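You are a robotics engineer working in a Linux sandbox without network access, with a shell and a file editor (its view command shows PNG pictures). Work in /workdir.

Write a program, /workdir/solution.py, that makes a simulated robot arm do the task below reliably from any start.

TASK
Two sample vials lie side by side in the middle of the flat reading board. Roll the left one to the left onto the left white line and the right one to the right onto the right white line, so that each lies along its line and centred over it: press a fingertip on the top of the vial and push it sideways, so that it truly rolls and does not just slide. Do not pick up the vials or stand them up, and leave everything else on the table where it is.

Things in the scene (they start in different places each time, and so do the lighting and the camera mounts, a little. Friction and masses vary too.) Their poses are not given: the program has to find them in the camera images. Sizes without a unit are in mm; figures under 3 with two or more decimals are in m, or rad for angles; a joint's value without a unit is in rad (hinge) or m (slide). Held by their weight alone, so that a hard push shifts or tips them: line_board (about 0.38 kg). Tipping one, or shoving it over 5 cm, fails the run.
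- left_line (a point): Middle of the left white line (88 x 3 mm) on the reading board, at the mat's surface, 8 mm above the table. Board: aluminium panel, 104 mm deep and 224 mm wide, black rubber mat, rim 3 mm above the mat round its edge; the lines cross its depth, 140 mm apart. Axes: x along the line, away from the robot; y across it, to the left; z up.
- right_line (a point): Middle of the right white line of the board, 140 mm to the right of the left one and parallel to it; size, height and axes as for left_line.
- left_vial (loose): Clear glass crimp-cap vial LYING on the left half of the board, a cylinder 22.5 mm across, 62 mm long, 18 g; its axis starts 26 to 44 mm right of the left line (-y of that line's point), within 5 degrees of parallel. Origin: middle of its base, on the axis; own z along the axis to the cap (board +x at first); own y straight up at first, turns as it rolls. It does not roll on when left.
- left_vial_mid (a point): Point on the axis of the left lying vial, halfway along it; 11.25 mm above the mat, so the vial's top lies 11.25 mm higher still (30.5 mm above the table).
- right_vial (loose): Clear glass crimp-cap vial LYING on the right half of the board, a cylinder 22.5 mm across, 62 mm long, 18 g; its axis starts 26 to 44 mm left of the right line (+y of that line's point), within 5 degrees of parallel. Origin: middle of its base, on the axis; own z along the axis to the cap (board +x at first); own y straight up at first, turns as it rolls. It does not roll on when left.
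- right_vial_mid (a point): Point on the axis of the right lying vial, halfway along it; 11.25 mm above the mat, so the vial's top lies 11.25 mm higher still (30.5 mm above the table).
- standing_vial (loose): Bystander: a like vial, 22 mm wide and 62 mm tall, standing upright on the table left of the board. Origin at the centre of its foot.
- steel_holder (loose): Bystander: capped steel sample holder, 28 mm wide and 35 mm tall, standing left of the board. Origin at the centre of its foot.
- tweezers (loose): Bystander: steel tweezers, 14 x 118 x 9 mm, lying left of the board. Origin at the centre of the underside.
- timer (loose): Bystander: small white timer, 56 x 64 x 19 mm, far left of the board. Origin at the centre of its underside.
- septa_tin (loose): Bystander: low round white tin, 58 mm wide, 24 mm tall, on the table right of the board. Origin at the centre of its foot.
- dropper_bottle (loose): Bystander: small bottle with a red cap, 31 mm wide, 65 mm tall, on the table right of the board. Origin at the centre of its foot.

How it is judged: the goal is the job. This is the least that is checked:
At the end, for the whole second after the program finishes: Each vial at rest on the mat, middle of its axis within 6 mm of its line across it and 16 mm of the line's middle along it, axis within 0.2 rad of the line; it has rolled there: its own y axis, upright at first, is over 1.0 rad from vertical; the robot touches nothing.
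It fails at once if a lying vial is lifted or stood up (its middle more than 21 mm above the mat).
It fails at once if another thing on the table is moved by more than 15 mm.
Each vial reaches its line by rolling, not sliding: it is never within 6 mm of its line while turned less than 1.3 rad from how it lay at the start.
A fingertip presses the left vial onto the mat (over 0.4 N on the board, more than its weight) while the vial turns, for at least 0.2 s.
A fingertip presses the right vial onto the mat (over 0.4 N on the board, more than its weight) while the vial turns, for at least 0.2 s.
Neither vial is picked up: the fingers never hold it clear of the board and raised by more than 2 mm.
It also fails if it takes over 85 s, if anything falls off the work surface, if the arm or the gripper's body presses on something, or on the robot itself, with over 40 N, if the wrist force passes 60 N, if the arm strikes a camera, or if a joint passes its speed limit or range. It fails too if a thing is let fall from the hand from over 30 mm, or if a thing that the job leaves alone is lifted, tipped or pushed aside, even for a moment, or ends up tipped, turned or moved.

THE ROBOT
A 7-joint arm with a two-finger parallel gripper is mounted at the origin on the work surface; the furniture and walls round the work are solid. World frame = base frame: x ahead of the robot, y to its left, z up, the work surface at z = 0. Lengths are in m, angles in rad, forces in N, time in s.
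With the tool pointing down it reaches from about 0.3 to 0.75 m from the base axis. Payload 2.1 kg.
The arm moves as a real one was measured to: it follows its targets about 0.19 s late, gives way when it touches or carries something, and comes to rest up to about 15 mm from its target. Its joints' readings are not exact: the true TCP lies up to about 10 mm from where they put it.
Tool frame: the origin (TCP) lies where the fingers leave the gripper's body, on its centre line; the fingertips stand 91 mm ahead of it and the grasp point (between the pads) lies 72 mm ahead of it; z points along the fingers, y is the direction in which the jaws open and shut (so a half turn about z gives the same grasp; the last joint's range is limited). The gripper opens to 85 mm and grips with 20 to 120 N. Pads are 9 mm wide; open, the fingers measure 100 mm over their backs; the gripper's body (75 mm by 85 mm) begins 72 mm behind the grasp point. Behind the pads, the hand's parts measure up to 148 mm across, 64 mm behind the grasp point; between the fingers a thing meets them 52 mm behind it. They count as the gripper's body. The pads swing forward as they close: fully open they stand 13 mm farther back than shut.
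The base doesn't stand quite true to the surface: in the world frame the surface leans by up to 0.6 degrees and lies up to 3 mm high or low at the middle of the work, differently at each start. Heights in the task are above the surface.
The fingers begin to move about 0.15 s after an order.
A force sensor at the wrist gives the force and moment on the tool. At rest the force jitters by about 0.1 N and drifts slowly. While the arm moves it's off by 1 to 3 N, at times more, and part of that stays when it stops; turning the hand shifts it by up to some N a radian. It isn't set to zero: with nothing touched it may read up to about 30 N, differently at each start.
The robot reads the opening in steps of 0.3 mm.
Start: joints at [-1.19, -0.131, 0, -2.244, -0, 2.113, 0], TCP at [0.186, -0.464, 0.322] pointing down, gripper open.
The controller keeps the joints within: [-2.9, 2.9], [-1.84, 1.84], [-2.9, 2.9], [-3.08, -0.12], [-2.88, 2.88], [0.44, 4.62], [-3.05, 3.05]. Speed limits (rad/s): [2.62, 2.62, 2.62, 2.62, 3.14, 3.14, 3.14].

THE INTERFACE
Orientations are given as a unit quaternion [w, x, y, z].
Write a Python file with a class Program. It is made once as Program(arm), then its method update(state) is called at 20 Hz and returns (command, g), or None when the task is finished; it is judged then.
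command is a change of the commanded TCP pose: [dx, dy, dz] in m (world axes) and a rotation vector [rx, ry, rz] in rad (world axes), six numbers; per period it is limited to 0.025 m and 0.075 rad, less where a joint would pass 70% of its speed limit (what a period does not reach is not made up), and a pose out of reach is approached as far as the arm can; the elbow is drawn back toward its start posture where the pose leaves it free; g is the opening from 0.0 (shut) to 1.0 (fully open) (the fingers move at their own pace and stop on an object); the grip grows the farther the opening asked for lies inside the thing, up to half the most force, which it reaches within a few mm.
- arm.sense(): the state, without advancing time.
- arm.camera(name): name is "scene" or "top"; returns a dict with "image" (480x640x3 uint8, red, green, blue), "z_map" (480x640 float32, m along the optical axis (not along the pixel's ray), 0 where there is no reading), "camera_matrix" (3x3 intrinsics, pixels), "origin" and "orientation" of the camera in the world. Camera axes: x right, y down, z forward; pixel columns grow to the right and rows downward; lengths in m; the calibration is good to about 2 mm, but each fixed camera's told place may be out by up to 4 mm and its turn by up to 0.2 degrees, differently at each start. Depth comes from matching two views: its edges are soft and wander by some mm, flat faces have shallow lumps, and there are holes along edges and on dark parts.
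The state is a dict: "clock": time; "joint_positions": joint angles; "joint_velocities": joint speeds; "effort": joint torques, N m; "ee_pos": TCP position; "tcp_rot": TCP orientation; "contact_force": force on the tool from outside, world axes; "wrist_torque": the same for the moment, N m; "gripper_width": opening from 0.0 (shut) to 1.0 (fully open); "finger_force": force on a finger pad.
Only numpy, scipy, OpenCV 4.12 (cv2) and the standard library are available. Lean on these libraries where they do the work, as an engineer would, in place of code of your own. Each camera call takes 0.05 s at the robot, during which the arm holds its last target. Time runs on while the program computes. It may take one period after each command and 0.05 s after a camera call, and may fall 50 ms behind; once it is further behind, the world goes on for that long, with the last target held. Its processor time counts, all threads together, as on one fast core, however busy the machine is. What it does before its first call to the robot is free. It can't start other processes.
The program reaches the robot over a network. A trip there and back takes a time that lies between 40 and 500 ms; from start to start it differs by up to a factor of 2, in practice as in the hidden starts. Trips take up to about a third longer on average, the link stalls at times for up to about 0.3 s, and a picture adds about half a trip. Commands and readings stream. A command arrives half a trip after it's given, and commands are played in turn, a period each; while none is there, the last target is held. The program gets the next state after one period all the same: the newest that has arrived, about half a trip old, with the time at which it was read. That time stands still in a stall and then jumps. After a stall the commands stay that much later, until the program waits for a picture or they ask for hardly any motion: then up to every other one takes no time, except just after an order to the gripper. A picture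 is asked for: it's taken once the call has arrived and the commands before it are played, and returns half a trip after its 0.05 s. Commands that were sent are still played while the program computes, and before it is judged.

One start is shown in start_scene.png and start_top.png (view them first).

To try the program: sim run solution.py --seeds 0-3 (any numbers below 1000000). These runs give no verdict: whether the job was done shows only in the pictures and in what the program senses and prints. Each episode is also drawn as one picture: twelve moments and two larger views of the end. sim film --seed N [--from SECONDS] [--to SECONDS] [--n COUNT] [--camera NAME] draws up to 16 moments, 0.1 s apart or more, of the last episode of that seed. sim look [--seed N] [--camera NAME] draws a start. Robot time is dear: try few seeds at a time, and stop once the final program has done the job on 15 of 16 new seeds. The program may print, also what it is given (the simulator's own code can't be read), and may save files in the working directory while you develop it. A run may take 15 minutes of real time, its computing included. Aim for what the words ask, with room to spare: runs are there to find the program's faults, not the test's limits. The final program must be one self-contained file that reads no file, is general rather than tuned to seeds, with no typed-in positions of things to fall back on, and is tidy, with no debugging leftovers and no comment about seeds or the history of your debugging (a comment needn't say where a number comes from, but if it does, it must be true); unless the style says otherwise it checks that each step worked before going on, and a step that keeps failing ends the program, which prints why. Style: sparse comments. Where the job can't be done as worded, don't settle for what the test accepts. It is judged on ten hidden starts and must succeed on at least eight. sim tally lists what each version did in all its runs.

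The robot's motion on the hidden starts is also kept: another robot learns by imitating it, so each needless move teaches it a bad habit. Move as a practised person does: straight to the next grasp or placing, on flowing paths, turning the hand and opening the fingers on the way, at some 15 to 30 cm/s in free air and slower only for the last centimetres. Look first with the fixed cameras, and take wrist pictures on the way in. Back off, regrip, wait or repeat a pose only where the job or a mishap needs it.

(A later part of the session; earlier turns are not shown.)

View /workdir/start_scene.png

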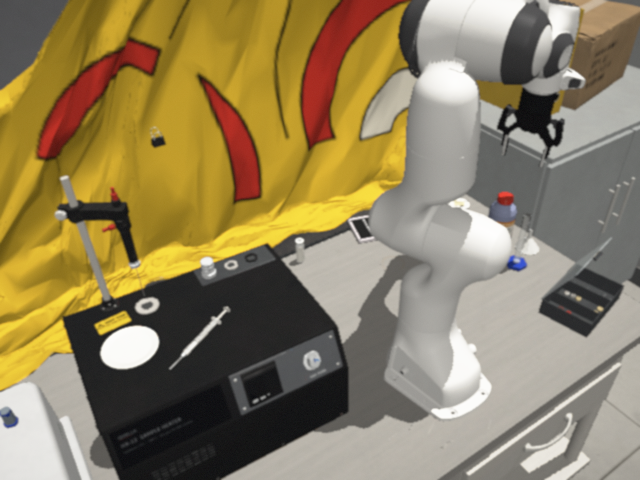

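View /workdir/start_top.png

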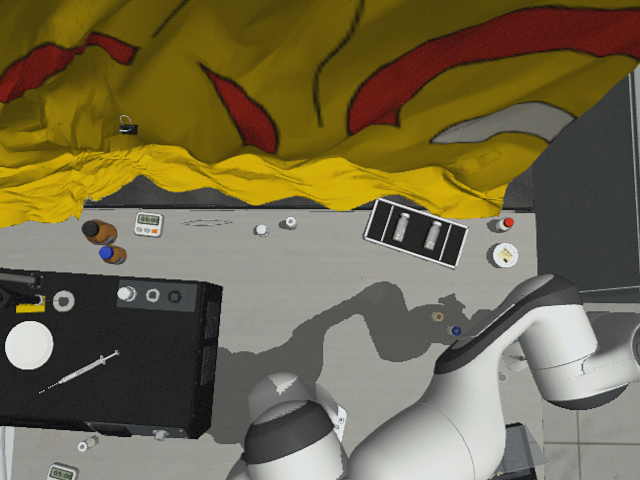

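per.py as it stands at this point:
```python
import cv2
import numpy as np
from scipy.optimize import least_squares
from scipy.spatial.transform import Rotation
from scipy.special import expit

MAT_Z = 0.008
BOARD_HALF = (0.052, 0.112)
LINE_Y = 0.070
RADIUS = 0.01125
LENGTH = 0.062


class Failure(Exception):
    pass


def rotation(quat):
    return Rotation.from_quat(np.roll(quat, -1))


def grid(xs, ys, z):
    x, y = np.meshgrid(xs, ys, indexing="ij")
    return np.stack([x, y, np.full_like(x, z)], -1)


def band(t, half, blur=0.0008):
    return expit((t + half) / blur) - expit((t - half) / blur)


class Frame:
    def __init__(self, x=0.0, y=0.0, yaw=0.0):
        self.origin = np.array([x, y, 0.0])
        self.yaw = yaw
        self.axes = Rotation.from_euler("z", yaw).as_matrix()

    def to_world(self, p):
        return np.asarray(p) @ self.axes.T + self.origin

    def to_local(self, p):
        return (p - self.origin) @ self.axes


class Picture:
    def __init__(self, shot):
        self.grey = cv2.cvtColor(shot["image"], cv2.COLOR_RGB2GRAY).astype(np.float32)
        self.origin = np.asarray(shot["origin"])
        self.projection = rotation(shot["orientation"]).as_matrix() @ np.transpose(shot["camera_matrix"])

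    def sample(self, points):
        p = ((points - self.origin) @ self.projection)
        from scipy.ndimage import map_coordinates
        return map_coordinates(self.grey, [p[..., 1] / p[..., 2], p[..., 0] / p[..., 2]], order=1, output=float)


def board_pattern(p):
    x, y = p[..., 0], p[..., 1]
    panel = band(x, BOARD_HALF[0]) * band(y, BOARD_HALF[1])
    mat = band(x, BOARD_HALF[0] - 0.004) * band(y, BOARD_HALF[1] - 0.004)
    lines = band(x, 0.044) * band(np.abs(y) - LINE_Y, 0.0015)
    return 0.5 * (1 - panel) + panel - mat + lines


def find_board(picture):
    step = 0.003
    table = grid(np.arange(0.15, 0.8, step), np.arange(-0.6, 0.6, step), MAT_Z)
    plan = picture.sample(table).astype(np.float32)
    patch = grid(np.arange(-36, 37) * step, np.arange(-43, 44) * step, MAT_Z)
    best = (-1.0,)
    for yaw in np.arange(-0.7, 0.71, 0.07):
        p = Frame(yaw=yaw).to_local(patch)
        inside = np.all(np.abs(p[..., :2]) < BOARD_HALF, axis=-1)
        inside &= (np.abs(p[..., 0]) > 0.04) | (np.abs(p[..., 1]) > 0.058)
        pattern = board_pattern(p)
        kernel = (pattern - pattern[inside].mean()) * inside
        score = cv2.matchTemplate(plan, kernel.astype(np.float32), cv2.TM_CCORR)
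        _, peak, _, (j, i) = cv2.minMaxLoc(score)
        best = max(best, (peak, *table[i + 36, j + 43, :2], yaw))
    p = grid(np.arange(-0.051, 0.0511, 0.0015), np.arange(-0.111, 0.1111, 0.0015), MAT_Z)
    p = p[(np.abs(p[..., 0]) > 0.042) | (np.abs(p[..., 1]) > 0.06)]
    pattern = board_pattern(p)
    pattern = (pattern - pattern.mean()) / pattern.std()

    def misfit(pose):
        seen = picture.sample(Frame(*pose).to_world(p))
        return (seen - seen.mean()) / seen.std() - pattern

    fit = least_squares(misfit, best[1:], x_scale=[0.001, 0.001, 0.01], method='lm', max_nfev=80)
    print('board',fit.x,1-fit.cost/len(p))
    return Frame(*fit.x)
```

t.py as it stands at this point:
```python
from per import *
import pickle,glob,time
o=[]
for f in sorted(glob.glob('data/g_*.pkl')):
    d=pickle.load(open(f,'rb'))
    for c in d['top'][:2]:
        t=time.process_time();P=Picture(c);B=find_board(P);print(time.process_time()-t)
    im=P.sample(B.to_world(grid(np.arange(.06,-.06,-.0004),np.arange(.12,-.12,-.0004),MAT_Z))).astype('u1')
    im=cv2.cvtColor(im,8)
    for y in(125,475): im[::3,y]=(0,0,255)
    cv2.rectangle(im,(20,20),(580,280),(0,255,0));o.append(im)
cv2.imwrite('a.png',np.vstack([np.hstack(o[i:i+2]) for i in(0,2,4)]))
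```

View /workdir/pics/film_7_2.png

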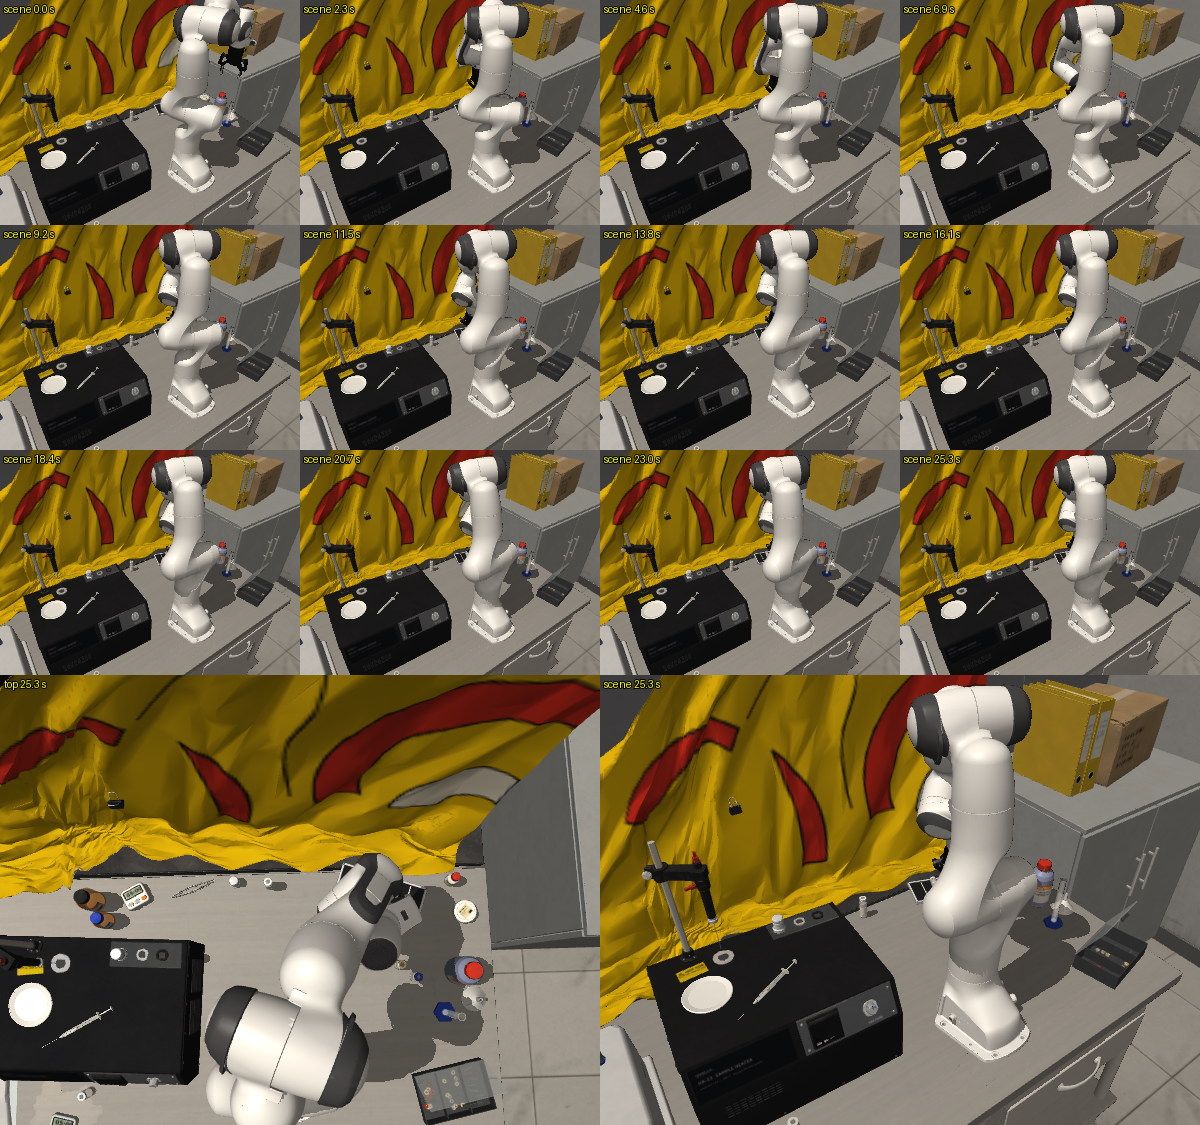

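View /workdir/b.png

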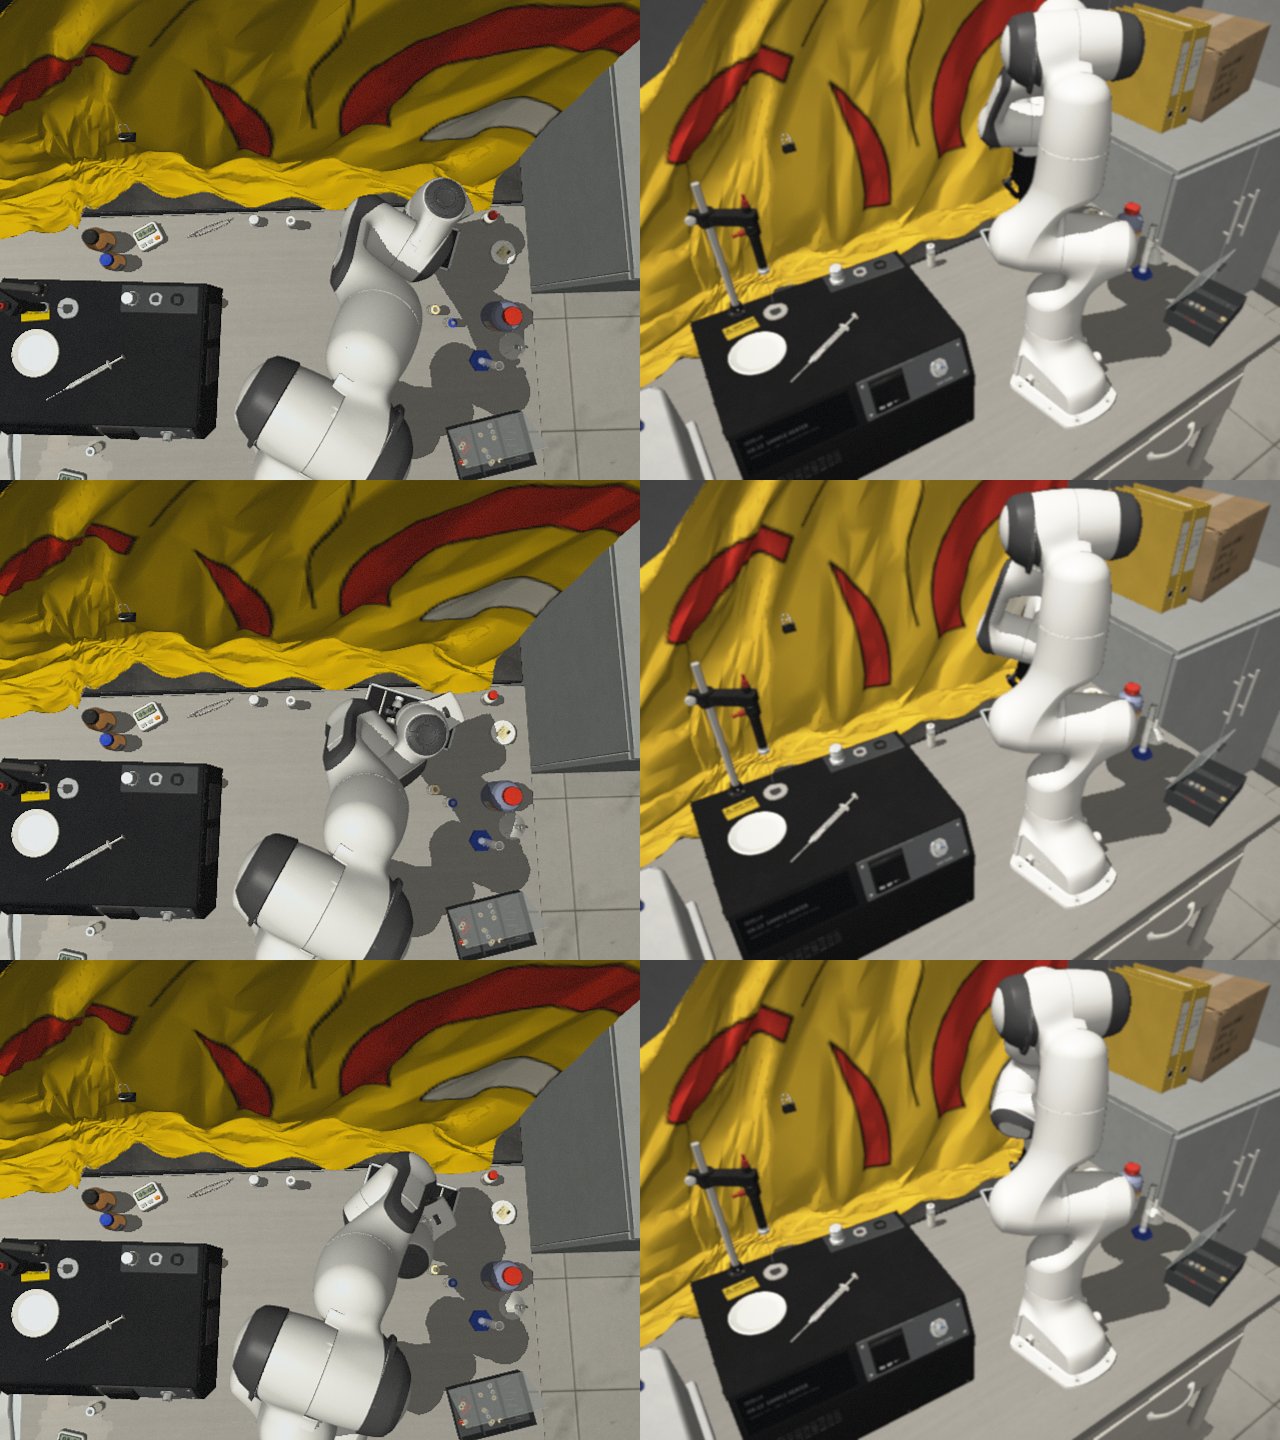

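```bash
cd /workdir; python3 - <<'E'
s=open('per.py').read()
s=s.replace("        from scipy.ndimage import map_coordinates\n","").replace("from scipy.optimize","from scipy.ndimage import map_coordinates, uniform_filter\nfrom scipy.optimize")
s=s.replace("    pattern = board_pattern(p)\n    pattern = (","    p[(np.abs(p[:, 0]) > 0.044) | (np.abs(p[:, 1]) > 0.1), 2] += 0.003\n    pattern = board_pattern(p)\n    pattern = (")
s+='''

def vial_pattern(p):
    x, y = p[..., 0], p[..., 1]
    half_width = np.interp(x, [0.015, 0.022, 0.026], [RADIUS, 0.008, 0.010])
    return band(x, LENGTH / 2 + 0.001) * band(y, half_width)


def find_vial(picture, board, side):
    p = grid(np.arange(-0.046, 0.0441, 0.001), side * np.arange(0.0, 0.102, 0.001), MAT_Z + RADIUS)
    world = board.to_world(p)
    seen = picture.sample(world)
    dark, bright = np.percentile(seen, [40, 90])
    seen = np.clip((seen - dark) / max(bright - dark, 1.0), 0, 1)
    ray = world - picture.origin
    beneath = board.to_local(world - ray * RADIUS / ray[..., 2:])
    backdrop = board_pattern(beneath)
    cover = uniform_filter(seen, (61, 21), mode="constant")
    guess = p.reshape(-1, 3)[cover.argmax()]

    def misfit(pose):
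        vial = vial_pattern(Frame(*pose).to_local(p))
        return (vial + (1 - vial) * backdrop - seen).ravel()

    fit = least_squares(misfit, [*guess[:2], 0.0], x_scale=[0.001, 0.001, 0.03], method="lm", max_nfev=60)
    print('vial',side,(fit.x*[1e3,1e3,57.3]).round(1),np.sqrt(np.mean(fit.fun**2)).round(3))
    return Frame(*fit.x)
'''
open('per.py','w').write(s)
E
cat > t.py <<'E'
from per import *
import pickle,glob,time
for f in sorted(glob.glob('data/g_*.pkl')):
    c=pickle.load(open(f,'rb'))['top'][0];P=Picture(c);B=find_board(P);t=time.process_time();find_vial(P,B,1);find_vial(P,B,-1);print(time.process_time()-t)
E
python3 t.py
cat per.py > e2.py; cat >> e2.py <<'E'
import pickle
TIP=np.array([0,0,0.091])
class Program:
    def __init__(s,arm):
        s.arm=arm; s.gen=s.run(); s.log=[]; s.pics=[]; s.g=.13; s.trim=np.zeros(3); s.hist=[]; s.ph=''
    def update(s,st):
        s.st=st
        s.tip=st['ee_pos']+rotation(st['tcp_rot']).apply(TIP)
        c=next(s.gen,None)
        s.log.append((st,s.p.copy(),s.r.as_matrix(),s.ph))
        if c is None:
            pickle.dump((s.log,s.pics,(*s.B.origin[:2],s.B.yaw)),open('data/e2.pkl','wb')); return None
        return c,s.g
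    def cmd(s,p,r):
        d=np.r_[p-r.apply(TIP)-s.p+s.r.apply(TIP),(r*s.r.inv()).as_rotvec()]
        s.p,s.r=p,r
        return d
    def move(s,p,r,T):
        p=s.B.to_world(p);p0,r0=s.p,s.r; w=(r*r0.inv()).as_rotvec(); n=int(T*20)
        for i in range(1,n+1):
            u=i/n;u=u*u*(3-2*u)
            yield s.cmd(p0+(p-p0)*u,Rotation.from_rotvec(w*u)*r0)
    def wait(s,T):
        for i in range(int(T*20)): yield np.zeros(6)
    def run(s):
        s.r=rotation(s.st['tcp_rot']); s.p=s.tip
        P=Picture(s.arm.camera('top'))
        s.B=B=find_board(P); V={k:find_vial(P,B,k) for k in(-1,1)}
        for k in (-1,1):
            v=V[k]; H=Rotation.from_euler('ZYX',[B.yaw+v.yaw,0,np.pi])
            s.ph=''
            a=v.to_world([-.004,-k*(.009 if k<0 else .012),.045])
            yield from s.move(a,H,2.2 if k<0 else 1.2); yield from s.wait(.5)
            f0=s.st['contact_force'][2]; s.ph='down'
            for i in range(80):
                if s.st['contact_force'][2]-f0>3:break
                e=B.to_world(a)-s.tip
                yield s.cmd(s.p+[.07*e[0],.07*e[1],-.0006],s.r)
            z0=s.tip[2];d=B.axes@v.axes[:,1]*k; s.ph='roll'
            for i in range(130):
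                if s.tip[2]<z0-.004:break
                z0=max(z0,s.tip[2])
                yield s.cmd(s.p+d*.0008+[0,0,np.clip((s.st['contact_force'][2]-f0-6)*.00008,-.001,.001)],s.r)
            s.ph='up'
            yield from s.move(B.to_local(s.p)*[1,1,0]+[0,0,.06],H,.8)
            s.g=0
        s.ph=''
        yield from s.move([-.03,.16,.11],H,1);yield from s.wait(.5)
        c=s.arm.camera('top');s.pics.append(c)
        for k in(-1,1):find_vial(Picture(c),B,k)
        find_board(Picture(c))
E
sim run e2.py --seeds 2; cat > l2.py <<'E'
from per import *
import pickle
np.set_printoptions(linewidth=200,precision=1,suppress=True,floatmode='fixed')
log,pics,b=pickle.load(open('data/e2.pkl','rb'));B=Frame(*b);last=''
for st,p,r,ph in log[::2]:
    if ph=='down' and last=='': s0=st
    last=ph
    if not ph: continue
    R=rotation(st['tcp_rot']);t=st['ee_pos']+R.apply([0,0,.091])
    print(ph,'%.2f'%st['clock'],B.to_local(p)*1e3,B.to_local(t)*1e3,(st['contact_force']-s0['contact_force'])@B.axes,(st['wrist_torque']-s0['wrist_torque'])@B.axes*100,np.degrees((R*Rotation.from_matrix(r).inv()).as_rotvec())@B.axes,'%.1f'%(st['gripper_width']*85))
cv2.imwrite('a.png',cv2.resize(pics[0]['image'][130:330,250:520,::-1],None,fx=4,fy=4,interpolation=2))
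E
python3 l2.py
```

View /workdir/a.png

```text
board [ 0.40339267 -0.21288744 -0.2803113 ] 0.846046924304702
vial 1 [-2.  29.8 -4.2] 0.143
vial -1 [ -2.1 -27.8  -2.4] 0.152
0.029304656999999956
board [ 0.39457598 -0.2477362  -0.32807873] 0.8785858773515499
vial 1 [ 4.6 36.8 -3.9] 0.136
vial -1 [  0.7 -34.1  -2.9] 0.136
0.03279402399999998
board [ 0.38701034 -0.25655734 -0.20307914] 0.8861975994492253
vial 1 [-1.7 31.6 -3.1] 0.135
vial -1 [  6.  -42.2   0.2] 0.135
0.03188170499999998
board [ 0.40349768 -0.25114193 -0.34885895] 0.8896182895649124
vial 1 [ 7.2 43.7  2.3] 0.134
vial -1 [  3.8 -30.1  -4.4] 0.139
0.03513842300000003
board [ 0.40380649 -0.23327991 -0.33103568] 0.8731845969311024
vial 1 [ 4.6 30.9 -3.1] 0.136
vial -1 [  7.8 -34.6  -0.2] 0.142
0.034981503000000025
board [ 0.39544279 -0.19861279 -0.11281321] 0.8774720954526143
vial 1 [ 0.6 32.7 -0.8] 0.126
vial -1 [  3.5 -43.6   0.5] 0.13
0.02945526799999998
seed 2: ran (21.13 s, 0.22 s of it while the program computed)
  peaks (forces smoothed over 0.04 s; joint_speed as a share of its limit): {'wrist_N': 7.87, 'joint_speed': 0.12}
  printed:
    board [ 0.39457598 -0.2477362  -0.32807873] 0.8785858773515499
    vial -1 [  0.7 -34.1  -2.9] 0.136
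    vial 1 [ 4.6 36.8 -3.9] 0.136
    vial -1 [  1.1 -78.3  -2.9] 0.129
    vial 1 [ 9.6 63.  -3.7] 0.137
    board [ 0.40777542 -0.21858795 -0.32456395] 0.37372361781706753
seed 2 drawn, picture: /workdir/pics/film_8_2.png
1 run
down 2.92 [ -2.4 -25.2  44.4] [ -8.5 -20.6  45.3] [0.0 0.0 0.0] [0.0 0.0 0.0] [ 0.5  0.6 -1.2] 11.0
down 3.02 [ -1.7 -25.7  43.2] [ -8.4 -21.3  45.4] [ 0.4 -0.4 -0.2] [ 0.2 -1.0 -0.2] [ 0.5  0.6 -1.2] 11.0
down 3.12 [ -0.9 -26.1  42.0] [ -8.4 -21.7  45.4] [ 0.2 -0.3 -0.1] [-0.4 -0.3 -0.0] [ 0.4  0.6 -1.2] 11.0
down 3.23 [ -0.1 -26.6  40.8] [ -8.4 -21.9  45.4] [ 0.3 -0.5  0.1] [ 0.7 -0.5  0.5] [ 0.4  0.6 -1.2] 11.0
down 3.33 [  0.6 -26.9  39.6] [ -8.1 -22.2  45.2] [ 0.4 -0.4  0.4] [-0.2  0.2  0.0] [ 0.3  0.5 -1.1] 11.0
down 3.42 [  1.3 -27.3  38.4] [ -7.5 -22.6  44.6] [ 0.5 -0.3  0.2] [1.2 0.2 0.5] [ 0.3  0.5 -1.1] 11.0
down 3.52 [  1.9 -27.6  37.2] [ -6.9 -23.0  43.6] [ 0.5 -0.3  0.1] [0.6 0.1 0.8] [ 0.3  0.5 -1.1] 11.0
down 3.62 [  2.4 -27.8  36.0] [ -6.2 -23.4  42.3] [ 0.5 -0.6  0.3] [ 0.3 -0.6 -0.1] [ 0.3  0.5 -1.1] 11.0
down 3.73 [  2.8 -28.0  34.8] [ -5.5 -23.7  41.0] [ 0.0 -0.4  0.4] [0.3 0.2 0.3] [ 0.3  0.5 -1.1] 11.0
down 3.83 [  3.1 -28.1  33.6] [ -4.9 -24.0  39.7] [ 0.0 -0.2  0.4] [-0.6 -0.3 -0.3] [ 0.3  0.5 -1.1] 11.0
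down 3.92 [  3.4 -28.2  32.4] [ -4.3 -24.3  38.4] [0.1 0.0 0.5] [ 0.1  0.1 -0.2] [ 0.4  0.5 -1.1] 11.0
down 4.03 [  3.5 -28.2  31.2] [ -3.8 -24.5  37.2] [ 0.3 -0.4  0.0] [ 0.2 -0.8 -0.1] [ 0.4  0.5 -1.1] 11.0
down 4.12 [  3.6 -28.3  30.0] [ -3.4 -24.7  36.0] [ 0.2 -0.5  0.3] [ 0.0 -0.4  0.3] [ 0.4  0.5 -1.1] 11.0
down 4.22 [  3.6 -28.3  28.8] [ -3.1 -24.8  34.8] [ 0.2 -0.1  0.3] [ 0.1 -0.2  0.7] [ 0.3  0.5 -1.1] 11.0
down 4.33 [  3.7 -28.3  27.6] [ -2.8 -24.9  33.6] [ 0.5 -0.2  0.1] [ 0.2 -0.7  0.3] [ 0.3  0.5 -1.1] 11.0
down 4.42 [  3.6 -28.2  26.4] [ -2.7 -25.0  32.5] [ 0.5 -0.2  0.5] [ 0.4 -0.1  0.7] [ 0.3  0.6 -1.1] 11.0
down 4.53 [  3.6 -28.2  25.2] [ -2.6 -25.1  31.2] [0.0 0.1 1.1] [ 2.9  3.0 -0.3] [ 0.3  0.6 -1.1] 11.0
roll 4.62 [  3.5 -29.8  24.8] [ -2.4 -25.1  30.8] [-1.1  0.6  3.8] [16.4 48.0 -1.2] [ 0.3  0.6 -1.1] 11.0
roll 4.72 [  3.4 -31.4  24.5] [ -2.4 -25.1  30.8] [-1.1  0.6  3.9] [17.3 47.7 -2.1] [ 0.3  0.6 -1.0] 11.0
roll 4.83 [  3.4 -33.0  24.1] [ -2.5 -25.1  30.8] [-1.0  1.0  3.9] [23.4 45.2 -1.2] [ 0.2  0.6 -1.0] 11.0
roll 4.92 [  3.3 -34.6  23.9] [ -2.6 -25.6  30.8] [-1.1  0.8  4.7] [26.7 43.0 -1.7] [ 0.2  0.6 -1.0] 11.0
roll 5.03 [  3.2 -36.2  23.7] [ -2.6 -26.8  30.9] [-1.2  0.9  5.0] [26.3 52.1 -1.3] [ 0.2  0.6 -1.0] 11.0
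roll 5.12 [  3.1 -37.8  23.6] [ -2.7 -28.7  31.1] [-1.3  0.5  5.2] [22.3 55.4 -2.0] [ 0.1  0.5 -1.0] 11.0
roll 5.22 [  3.0 -39.4  23.4] [ -2.9 -30.9  31.4] [-1.3  0.3  4.5] [12.2 43.7 -1.3] [ 0.1  0.5 -1.0] 11.0
roll 5.33 [  3.0 -41.0  23.2] [ -3.1 -33.1  31.5] [-1.1  0.2  4.7] [ 7.3 43.9 -0.7] [ 0.0  0.5 -1.0] 11.0
roll 5.42 [  2.9 -42.6  23.0] [ -3.2 -35.2  31.5] [-1.6  0.3  4.9] [ 4.2 45.0 -1.5] [-0.0  0.5 -1.0] 11.0
roll 5.53 [  2.8 -44.2  22.8] [ -3.4 -37.1  31.5] [-1.9 -0.1  4.9] [ 4.8 49.0 -1.4] [-0.0  0.5 -1.0] 11.0
roll 5.62 [  2.7 -45.8  22.7] [ -3.5 -38.9  31.5] [-1.5  0.1  5.2] [ 4.9 50.4 -0.5] [-0.1  0.4 -0.9] 11.0
roll 5.72 [  2.6 -47.4  22.6] [ -3.6 -40.4  31.5] [-1.4 -0.1  5.5] [ 5.3 52.2 -1.0] [-0.1  0.4 -0.9] 11.0
roll 5.83 [  2.5 -49.0  22.5] [ -3.7 -42.2  31.5] [-1.5 -0.0  5.6] [ 5.1 54.7 -0.9] [-0.1  0.4 -0.9] 11.0
roll 5.92 [  2.5 -50.6  22.4] [ -3.8 -43.9  31.4] [-2.0 -0.4  5.7] [ 3.6 54.9 -0.7] [-0.2  0.4 -0.9] 11.0
roll 6.03 [  2.4 -52.2  22.4] [ -3.9 -45.5  31.4] [-1.6  0.1  5.4] [ 0.3 54.2 -1.0] [-0.2  0.4 -0.9] 11.0
roll 6.12 [  2.3 -53.8  22.3] [ -4.0 -47.3  31.2] [-1.5 -0.1  5.2] [-4.4 54.1 -0.1] [-0.2  0.4 -0.8] 11.0
roll 6.22 [  2.2 -55.4  22.1] [ -4.1 -49.1  31.1] [-1.4 -0.3  5.1] [-9.2 52.9  0.4] [-0.2  0.4 -0.8] 11.0
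roll 6.33 [  2.1 -57.0  21.9] [ -4.2 -50.9  30.8] [-1.1 -0.7  4.7] [-13.6  52.3   0.3] [-0.3  0.4 -0.8] 11.0
roll 6.42 [  2.1 -58.6  21.7] [ -4.3 -52.7  30.6] [-1.1 -0.9  4.2] [-17.2  46.6   0.1] [-0.3  0.5 -0.8] 11.0
roll 6.53 [  2.0 -60.2  21.4] [ -4.3 -54.4  30.2] [-1.3 -1.2  4.1] [-22.1  47.9  -0.9] [-0.3  0.5 -0.8] 11.0
roll 6.62 [  1.9 -61.8  21.0] [ -4.5 -56.2  29.8] [-1.3 -1.3  4.1] [-24.9  44.5  -0.6] [-0.3  0.5 -0.8] 11.0
roll 6.72 [  1.8 -63.4  20.9] [ -4.4 -57.5  29.6] [-1.9  0.7  5.7] [27.9 62.5  0.7] [-0.4  0.5 -0.7] 11.0
roll 6.83 [  1.7 -65.0  20.8] [ -4.3 -57.7  29.6] [-1.4  0.7  5.4] [30.9 54.9  0.0] [-0.4  0.5 -0.6] 11.0
roll 6.92 [  1.6 -66.6  20.7] [ -4.1 -58.0  29.6] [-1.2  1.4  5.6] [43.9 49.6 -0.5] [-0.4  0.5 -0.6] 11.0
roll 7.03 [  1.6 -68.2  20.6] [ -3.9 -58.6  29.7] [-1.1  1.8  5.5] [54.8 41.2  0.4] [-0.4  0.5 -0.5] 11.0
roll 7.12 [  1.5 -69.8  20.6] [ -3.4 -59.6  29.8] [-1.0  1.7  5.9] [56.6 42.2 -0.0] [-0.4  0.4 -0.4] 11.0
roll 7.22 [  1.4 -71.4  20.6] [ -3.1 -60.9  30.0] [-1.6  1.5  6.2] [56.2 46.3  0.9] [-0.4  0.4 -0.4] 11.0
roll 7.33 [  1.3 -73.0  20.7] [ -2.9 -62.6  30.3] [-1.9  1.3  6.6] [51.5 52.4  0.2] [-0.5  0.3 -0.4] 11.0
roll 7.42 [  1.2 -74.6  20.9] [ -2.9 -64.4  30.6] [-1.9  1.0  6.6] [46.1 59.3  0.6] [-0.5  0.3 -0.4] 11.0
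roll 7.52 [  1.2 -76.2  21.0] [ -3.0 -66.2  30.8] [-1.7  1.0  6.4] [37.8 59.0  1.6] [-0.6  0.3 -0.4] 11.0
roll 7.62 [  1.1 -77.8  21.1] [ -3.1 -68.4  31.1] [-1.9  0.5  6.7] [29.8 61.2  1.2] [-0.6  0.2 -0.4] 11.0
roll 7.72 [  1.0 -79.4  21.1] [ -3.3 -70.6  31.2] [-1.7  0.1  6.1] [21.8 60.7  0.8] [-0.6  0.2 -0.4] 11.0
roll 7.82 [  0.9 -81.0  21.2] [ -3.4 -72.7  31.2] [-2.0  0.2  6.5] [17.5 61.6  1.3] [-0.7  0.2 -0.4] 11.0
roll 7.92 [  0.8 -82.5  21.3] [ -3.5 -74.8  31.3] [-1.9 -0.2  6.4] [15.5 60.9  2.1] [-0.7  0.2 -0.4] 11.0
roll 8.02 [  0.7 -84.1  21.4] [ -3.6 -76.7  31.2] [-1.9 -0.1  6.8] [15.7 64.5  2.6] [-0.7  0.2 -0.4] 11.0
roll 8.12 [  0.7 -85.7  21.5] [ -3.7 -78.5  31.2] [-1.8  0.3  7.0] [15.7 65.0  2.5] [-0.7  0.1 -0.4] 11.0
roll 8.22 [  0.6 -87.3  21.6] [ -3.7 -80.0  31.2] [-2.1 -0.1  6.4] [15.6 65.2  2.1] [-0.7  0.1 -0.4] 11.0
roll 8.32 [  0.5 -88.9  21.7] [ -3.8 -81.6  31.2] [-2.0  0.1  6.2] [14.0 64.5  2.5] [-0.7  0.1 -0.4] 11.0
roll 8.43 [  0.4 -90.5  21.7] [ -3.9 -83.3  31.1] [-1.4 -0.2  6.1] [ 9.1 63.6  3.0] [-0.8  0.1 -0.4] 11.0
roll 8.52 [  0.3 -92.1  21.7] [ -4.0 -85.0  31.0] [-1.6 -0.5  5.9] [ 6.1 61.9  2.3] [-0.8  0.1 -0.4] 11.0
roll 8.62 [  0.2 -93.7  21.6] [ -4.1 -87.1  30.8] [-1.6 -0.7  5.5] [-0.7 58.7  2.2] [-0.8  0.1 -0.4] 11.0
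roll 8.72 [  0.2 -95.3  21.5] [ -4.2 -89.1  30.6] [-1.2 -0.7  4.8] [-6.1 57.7  2.8] [-0.8  0.1 -0.4] 11.0
roll 8.82 [  0.1 -96.9  21.3] [ -4.2 -90.8  30.4] [-1.2 -1.1  5.1] [-10.5  55.1   2.6] [-0.8  0.1 -0.4] 11.0
roll 8.93 [  0.0 -98.5  21.1] [ -4.3 -92.9  30.1] [-1.4 -0.9  4.7] [-16.1  54.1   2.9] [-0.8  0.1 -0.4] 11.0
roll 9.03 [  -0.1 -100.1   20.9] [ -4.3 -94.7  29.7] [-1.4 -1.2  4.4] [-13.6  46.7   2.2] [-0.8  0.1 -0.4] 11.0
roll 9.12 [  -0.2 -101.7   20.7] [ -4.2 -96.2  29.4] [-1.3 -0.9  4.9] [-18.4  47.5   2.3] [-0.8  0.1 -0.4] 11.0
roll 9.22 [  -0.2 -103.3   20.3] [ -4.3 -98.0  29.0] [-0.8 -1.3  3.6] [-22.7  41.7   1.7] [-0.8  0.1 -0.4] 11.0
roll 9.32 [  -0.3 -104.9   20.0] [ -4.4 -99.7  28.5] [-0.8 -1.3  3.7] [-25.7  39.2   2.1] [-0.8  0.1 -0.4] 11.0
roll 9.43 [  -0.4 -106.5   19.6] [  -4.5 -101.4   27.9] [-1.0 -1.3  3.7] [-26.8  35.0   1.7] [-0.8  0.1 -0.4] 11.0
up 9.53 [  -0.4 -107.3   19.9] [  -4.6 -103.0   27.3] [-1.0 -1.8  3.2] [-28.2  31.8   1.5] [-0.8  0.2 -0.4] 11.0
up 9.62 [  -0.4 -107.3   23.2] [  -4.7 -104.5   26.7] [-0.9 -1.5  2.9] [-29.9  28.3   1.2] [-0.8  0.2 -0.4] 11.0
up 9.62 [  -0.4 -107.3   28.8] [  -4.7 -104.5   26.7] [-0.9 -1.5  2.9] [-29.9  28.3   1.2] [-0.8  0.2 -0.4] 11.0
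up 9.82 [  -0.4 -107.3   35.9] [  -4.9 -107.3   25.3] [-0.6 -1.6  2.5] [-33.4  25.9   1.1] [-0.8  0.3 -0.5] 11.0
up 9.93 [  -0.4 -107.3   43.5] [  -4.7 -107.9   25.0] [-0.6 -1.4  1.8] [-26.6  20.8   0.8] [-0.8  0.3 -0.5] 11.0
up 10.03 [  -0.4 -107.3   50.6] [  -4.5 -108.0   25.1] [-0.8 -0.4  0.9] [-9.8 23.8  0.8] [-0.8  0.2 -0.5] 11.0
up 10.12 [  -0.4 -107.3   56.3] [  -3.8 -108.4   25.6] [ 0.1 -0.3 -0.2] [ 3.7  2.2 -0.5] [-0.8  0.2 -0.5] 11.0
up 10.22 [  -0.4 -107.3   59.5] [  -2.2 -109.1   27.2] [ 0.2 -0.4 -0.5] [3.7 1.1 0.3] [-0.8  0.1 -0.5] 11.0
down 12.03 [-0.3 25.1 44.4] [ 1.4 24.0 40.2] [0.0 0.0 0.0] [0.0 0.0 0.0] [0.2 1.1 0.9] 0.0
down 12.12 [-0.6 25.3 43.2] [ 1.4 24.0 40.4] [ 0.2  0.0 -0.1] [ 0.6 -1.6  0.3] [0.2 1.1 0.9] 0.0
down 12.22 [-0.8 25.4 42.0] [ 1.5 24.0 40.5] [ 0.2 -0.0 -0.2] [ 0.7 -1.0  0.7] [0.2 1.1 0.9] 0.0
down 12.32 [-1.0 25.6 40.8] [ 1.4 23.8 40.5] [ 0.1  0.0 -0.1] [ 0.5 -0.9 -0.7] [0.2 1.1 0.8] 0.0
down 12.43 [-1.2 25.8 39.6] [ 1.3 23.5 40.4] [ 0.1  0.2 -0.1] [-0.8 -1.3  0.2] [0.2 1.0 0.8] 0.0
down 12.53 [-1.4 26.1 38.4] [ 1.0 23.3 40.0] [ 0.3 -0.2 -0.1] [ 0.4 -0.9  0.5] [0.1 1.0 0.8] 0.0
down 12.62 [-1.6 26.3 37.2] [ 0.5 23.5 39.5] [ 0.0 -0.2  0.0] [ 0.9 -2.0  0.3] [0.1 1.0 0.8] 0.0
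down 12.72 [-1.6 26.5 36.0] [-0.0 23.7 38.9] [ 0.4 -0.1  0.2] [ 0.4 -0.8  0.1] [0.1 1.0 0.8] 0.0
down 12.82 [-1.6 26.7 34.8] [-0.6 23.9 38.3] [-0.1  0.0  0.3] [ 0.2 -1.1 -0.0] [0.1 0.9 0.8] 0.0
down 12.92 [-1.5 26.8 33.6] [-1.0 24.2 37.8] [-0.3 -0.1  0.0] [ 1.0 -0.2  0.8] [0.1 0.9 0.8] 0.0
down 13.03 [-1.3 26.9 32.4] [-1.5 24.4 37.2] [-0.0  0.0  0.2] [ 0.4 -0.4 -0.0] [0.1 0.9 0.8] 0.0
down 13.12 [-1.1 27.0 31.2] [-1.9 24.7 36.7] [0.0 0.2 0.1] [ 0.9 -0.5  0.1] [0.0 0.8 0.9] 0.0
down 13.22 [-0.8 27.0 30.0] [-2.2 24.9 36.3] [-0.1  0.0 -0.0] [ 0.8 -0.8 -1.1] [0.0 0.8 0.9] 0.0
down 13.32 [-0.5 27.0 28.8] [-2.5 25.0 35.9] [-0.0  0.0  0.0] [ 0.9 -0.1 -0.3] [-0.0  0.8  0.9] 0.0
down 13.43 [-0.2 27.0 27.6] [-2.5 25.2 35.2] [-0.1 -0.2  0.1] [0.6 0.6 0.2] [-0.0  0.7  0.9] 0.0
down 13.53 [ 0.1 27.0 26.4] [-2.5 25.3 34.2] [-0.1  0.0  0.1] [1.1 0.7 0.2] [-0.0  0.7  0.9] 0.0
down 13.62 [ 0.5 26.9 25.2] [-2.4 25.4 33.0] [ 0.0 -0.0  0.1] [ 0.9 -0.4  0.3] [-0.0  0.7  0.9] 0.0
down 13.72 [ 0.8 26.9 24.0] [-2.4 25.4 31.7] [-0.2  0.1  0.5] [3.0 2.6 0.1] [-0.0  0.7  0.9] 0.0
roll 13.82 [ 0.9 28.5 23.9] [-2.4 25.3 31.4] [-1.4  0.1  4.9] [10.4 50.4  0.9] [-0.0  0.7  0.9] -0.0
roll 13.93 [ 1.0 30.1 23.7] [-2.4 25.2 31.4] [-1.4  0.5  4.9] [10.2 53.4  2.4] [-0.0  0.7  0.8] -0.0
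roll 14.02 [ 1.1 31.7 23.5] [-2.3 25.1 31.4] [-1.7  0.1  4.9] [ 9.8 57.3  0.9] [-0.1  0.7  0.8] -0.0
roll 14.12 [ 1.2 33.3 23.3] [-2.3 25.1 31.5] [-1.9  0.2  4.8] [ 4.2 61.1  1.6] [-0.1  0.7  0.8] -0.0
roll 14.22 [ 1.3 34.9 23.2] [-2.3 25.5 31.4] [-2.0 -0.1  5.2] [ 0.3 64.3  1.4] [-0.1  0.7  0.8] -0.0
roll 14.32 [ 1.4 36.5 23.1] [-2.0 26.5 31.5] [-2.0  0.3  5.1] [ 1.1 64.4  1.9] [-0.1  0.7  0.8] -0.0
roll 14.43 [ 1.5 38.0 23.0] [-1.7 28.2 31.5] [-1.9 -0.1  5.8] [ 1.9 67.0  2.2] [-0.1  0.7  0.8] -0.0
roll 14.53 [ 1.6 39.6 23.0] [-1.3 29.9 31.5] [-2.5 -0.0  5.8] [ 1.9 69.0  1.4] [-0.1  0.7  0.9] -0.0
roll 14.62 [ 1.8 41.2 23.1] [-1.0 31.7 31.5] [-2.4  0.1  6.6] [ 1.0 70.9  1.3] [-0.1  0.7  0.9] -0.0
roll 14.72 [ 1.9 42.8 23.2] [-0.7 33.3 31.5] [-2.3 -0.1  6.9] [-0.3 73.8  1.8] [-0.1  0.6  0.9] -0.0
roll 14.82 [ 2.0 44.4 23.3] [-0.4 34.7 31.5] [-2.6 -0.2  6.9] [ 0.3 75.0  1.0] [-0.1  0.6  0.8] -0.0
roll 14.93 [ 2.1 46.0 23.5] [-0.1 36.3 31.5] [-2.9 -0.1  7.1] [ 1.1 76.3  0.6] [-0.1  0.6  0.8] -0.0
roll 15.02 [ 2.2 47.6 23.7] [ 0.1 37.8 31.5] [-2.8 -0.2  7.3] [ 1.8 76.2  0.4] [-0.1  0.6  0.8] -0.0
roll 15.12 [ 2.3 49.2 23.9] [ 0.4 39.5 31.5] [-2.8  0.1  7.3] [ 0.7 75.8  0.0] [-0.1  0.6  0.8] -0.0
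roll 15.22 [ 2.4 50.8 24.1] [ 0.6 41.1 31.5] [-2.5  0.0  7.2] [-1.0 75.9  0.4] [-0.1  0.6  0.8] -0.0
roll 15.32 [ 2.5 52.4 24.3] [ 0.9 42.7 31.5] [-2.7  0.3  7.6] [-1.4 78.0 -0.8] [-0.1  0.6  0.8] -0.0
roll 15.43 [ 2.6 54.0 24.6] [ 1.1 44.3 31.5] [-2.4  0.2  7.6] [-0.8 77.8 -0.7] [-0.1  0.6  0.8] -0.0
roll 15.53 [ 2.7 55.6 24.8] [ 1.3 45.9 31.5] [-2.6 -0.0  7.2] [ 0.6 75.9 -0.7] [-0.1  0.6  0.8] -0.0
roll 15.62 [ 2.9 57.2 25.0] [ 1.5 47.5 31.5] [-2.3  0.2  6.6] [ 4.5 68.7 -0.9] [-0.1  0.6  0.8] -0.0
roll 15.72 [ 3.0 58.8 24.9] [ 1.7 49.4 31.5] [-1.8  0.2  5.3] [ 8.1 56.4  0.1] [-0.1  0.6  0.8] -0.0
roll 15.82 [ 3.1 60.4 24.6] [ 1.8 51.3 31.4] [-1.5  0.6  4.1] [10.1 40.4 -0.7] [-0.1  0.6  0.9] -0.0
roll 15.93 [ 3.2 62.0 24.2] [ 1.9 53.1 31.3] [-1.0  0.7  3.5] [11.4 29.3 -1.1] [-0.1  0.6  0.9] -0.0
roll 16.02 [ 3.3 63.6 23.7] [ 2.1 54.9 31.1] [-0.9  0.4  3.3] [12.5 25.5 -0.8] [-0.1  0.6  0.9] -0.0
roll 16.12 [ 3.4 65.2 23.3] [ 2.2 56.6 30.8] [-1.0  0.6  2.8] [14.9 24.6 -1.1] [-0.1  0.6  0.9] -0.0
roll 16.23 [ 3.5 66.8 22.8] [ 2.4 58.3 30.5] [-0.8  0.4  3.0] [15.5 25.3  0.1] [-0.1  0.6  0.9] -0.0
roll 16.32 [ 3.6 68.4 22.3] [ 2.5 59.9 30.2] [-0.8  0.7  2.9] [19.6 24.8 -0.4] [-0.1  0.6  0.9] -0.0
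roll 16.43 [ 3.7 70.0 21.7] [ 2.7 61.8 29.8] [-0.5  0.9  2.7] [23.1 20.6 -1.0] [-0.1  0.6  0.9] -0.0
roll 16.52 [ 3.8 71.6 21.2] [ 2.8 63.6 29.3] [-0.5  0.7  2.6] [24.8 22.4 -0.9] [-0.1  0.6  0.9] -0.0
roll 16.62 [ 4.0 73.2 20.6] [ 2.9 65.4 28.7] [-1.0  1.2  2.4] [26.8 20.4 -1.5] [-0.1  0.6  0.9] -0.0
roll 16.73 [ 4.1 74.8 20.0] [ 3.0 67.1 28.1] [-0.8  0.6  2.2] [27.7 17.4 -1.0] [-0.1  0.6  0.9] -0.0
roll 16.79 [ 4.2 76.4 19.4] [ 3.1 68.3 27.6] [-0.5  0.7  2.1] [30.5 16.0 -1.1] [-0.1  0.6  0.9] -0.0
roll 16.79 [ 4.3 78.0 18.8] [ 3.1 68.3 27.6] [-0.5  0.7  2.1] [30.5 16.0 -1.1] [-0.1  0.6  0.9] -0.0
up 17.02 [ 4.3 78.0 20.5] [ 3.4 72.2 25.8] [-0.2  1.0  1.6] [30.8 10.9 -1.3] [-0.1  0.6  1.0] -0.0
up 17.12 [ 4.3 78.0 25.2] [ 3.5 73.9 25.0] [-0.4  1.1  1.2] [30.3  8.6 -0.9] [-0.1  0.6  1.0] -0.0
up 17.23 [ 4.3 78.0 31.8] [ 3.6 75.4 24.2] [-0.4  1.2  1.3] [29.6  6.1 -1.3] [-0.1  0.6  0.9] -0.0
up 17.32 [ 4.3 78.0 39.4] [ 3.7 76.8 23.3] [-0.1  1.1  1.0] [23.7 -1.6 -1.5] [-0.1  0.6  0.9] -0.0
up 17.43 [ 4.3 78.0 47.0] [ 3.7 77.6 22.9] [-0.1  0.4  0.1] [ 9.4 -6.1 -0.2] [-0.1  0.6  1.0] -0.0
up 17.52 [ 4.3 78.0 53.6] [ 3.7 77.5 23.0] [-0.1  0.6  0.2] [17.7 -4.6  0.1] [-0.1  0.6  0.9] -0.0
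up 17.62 [ 4.3 78.0 58.2] [ 4.4 77.0 24.0] [-0.1 -0.0 -0.3] [2.2 2.8 0.1] [-0.1  0.5  0.9] 0.0
up 17.72 [ 4.3 78.0 60.0] [ 6.0 76.2 26.9] [ 0.0 -0.1 -0.7] [ 2.0 -0.8 -0.1] [-0.2  0.2  0.8] 0.0
```

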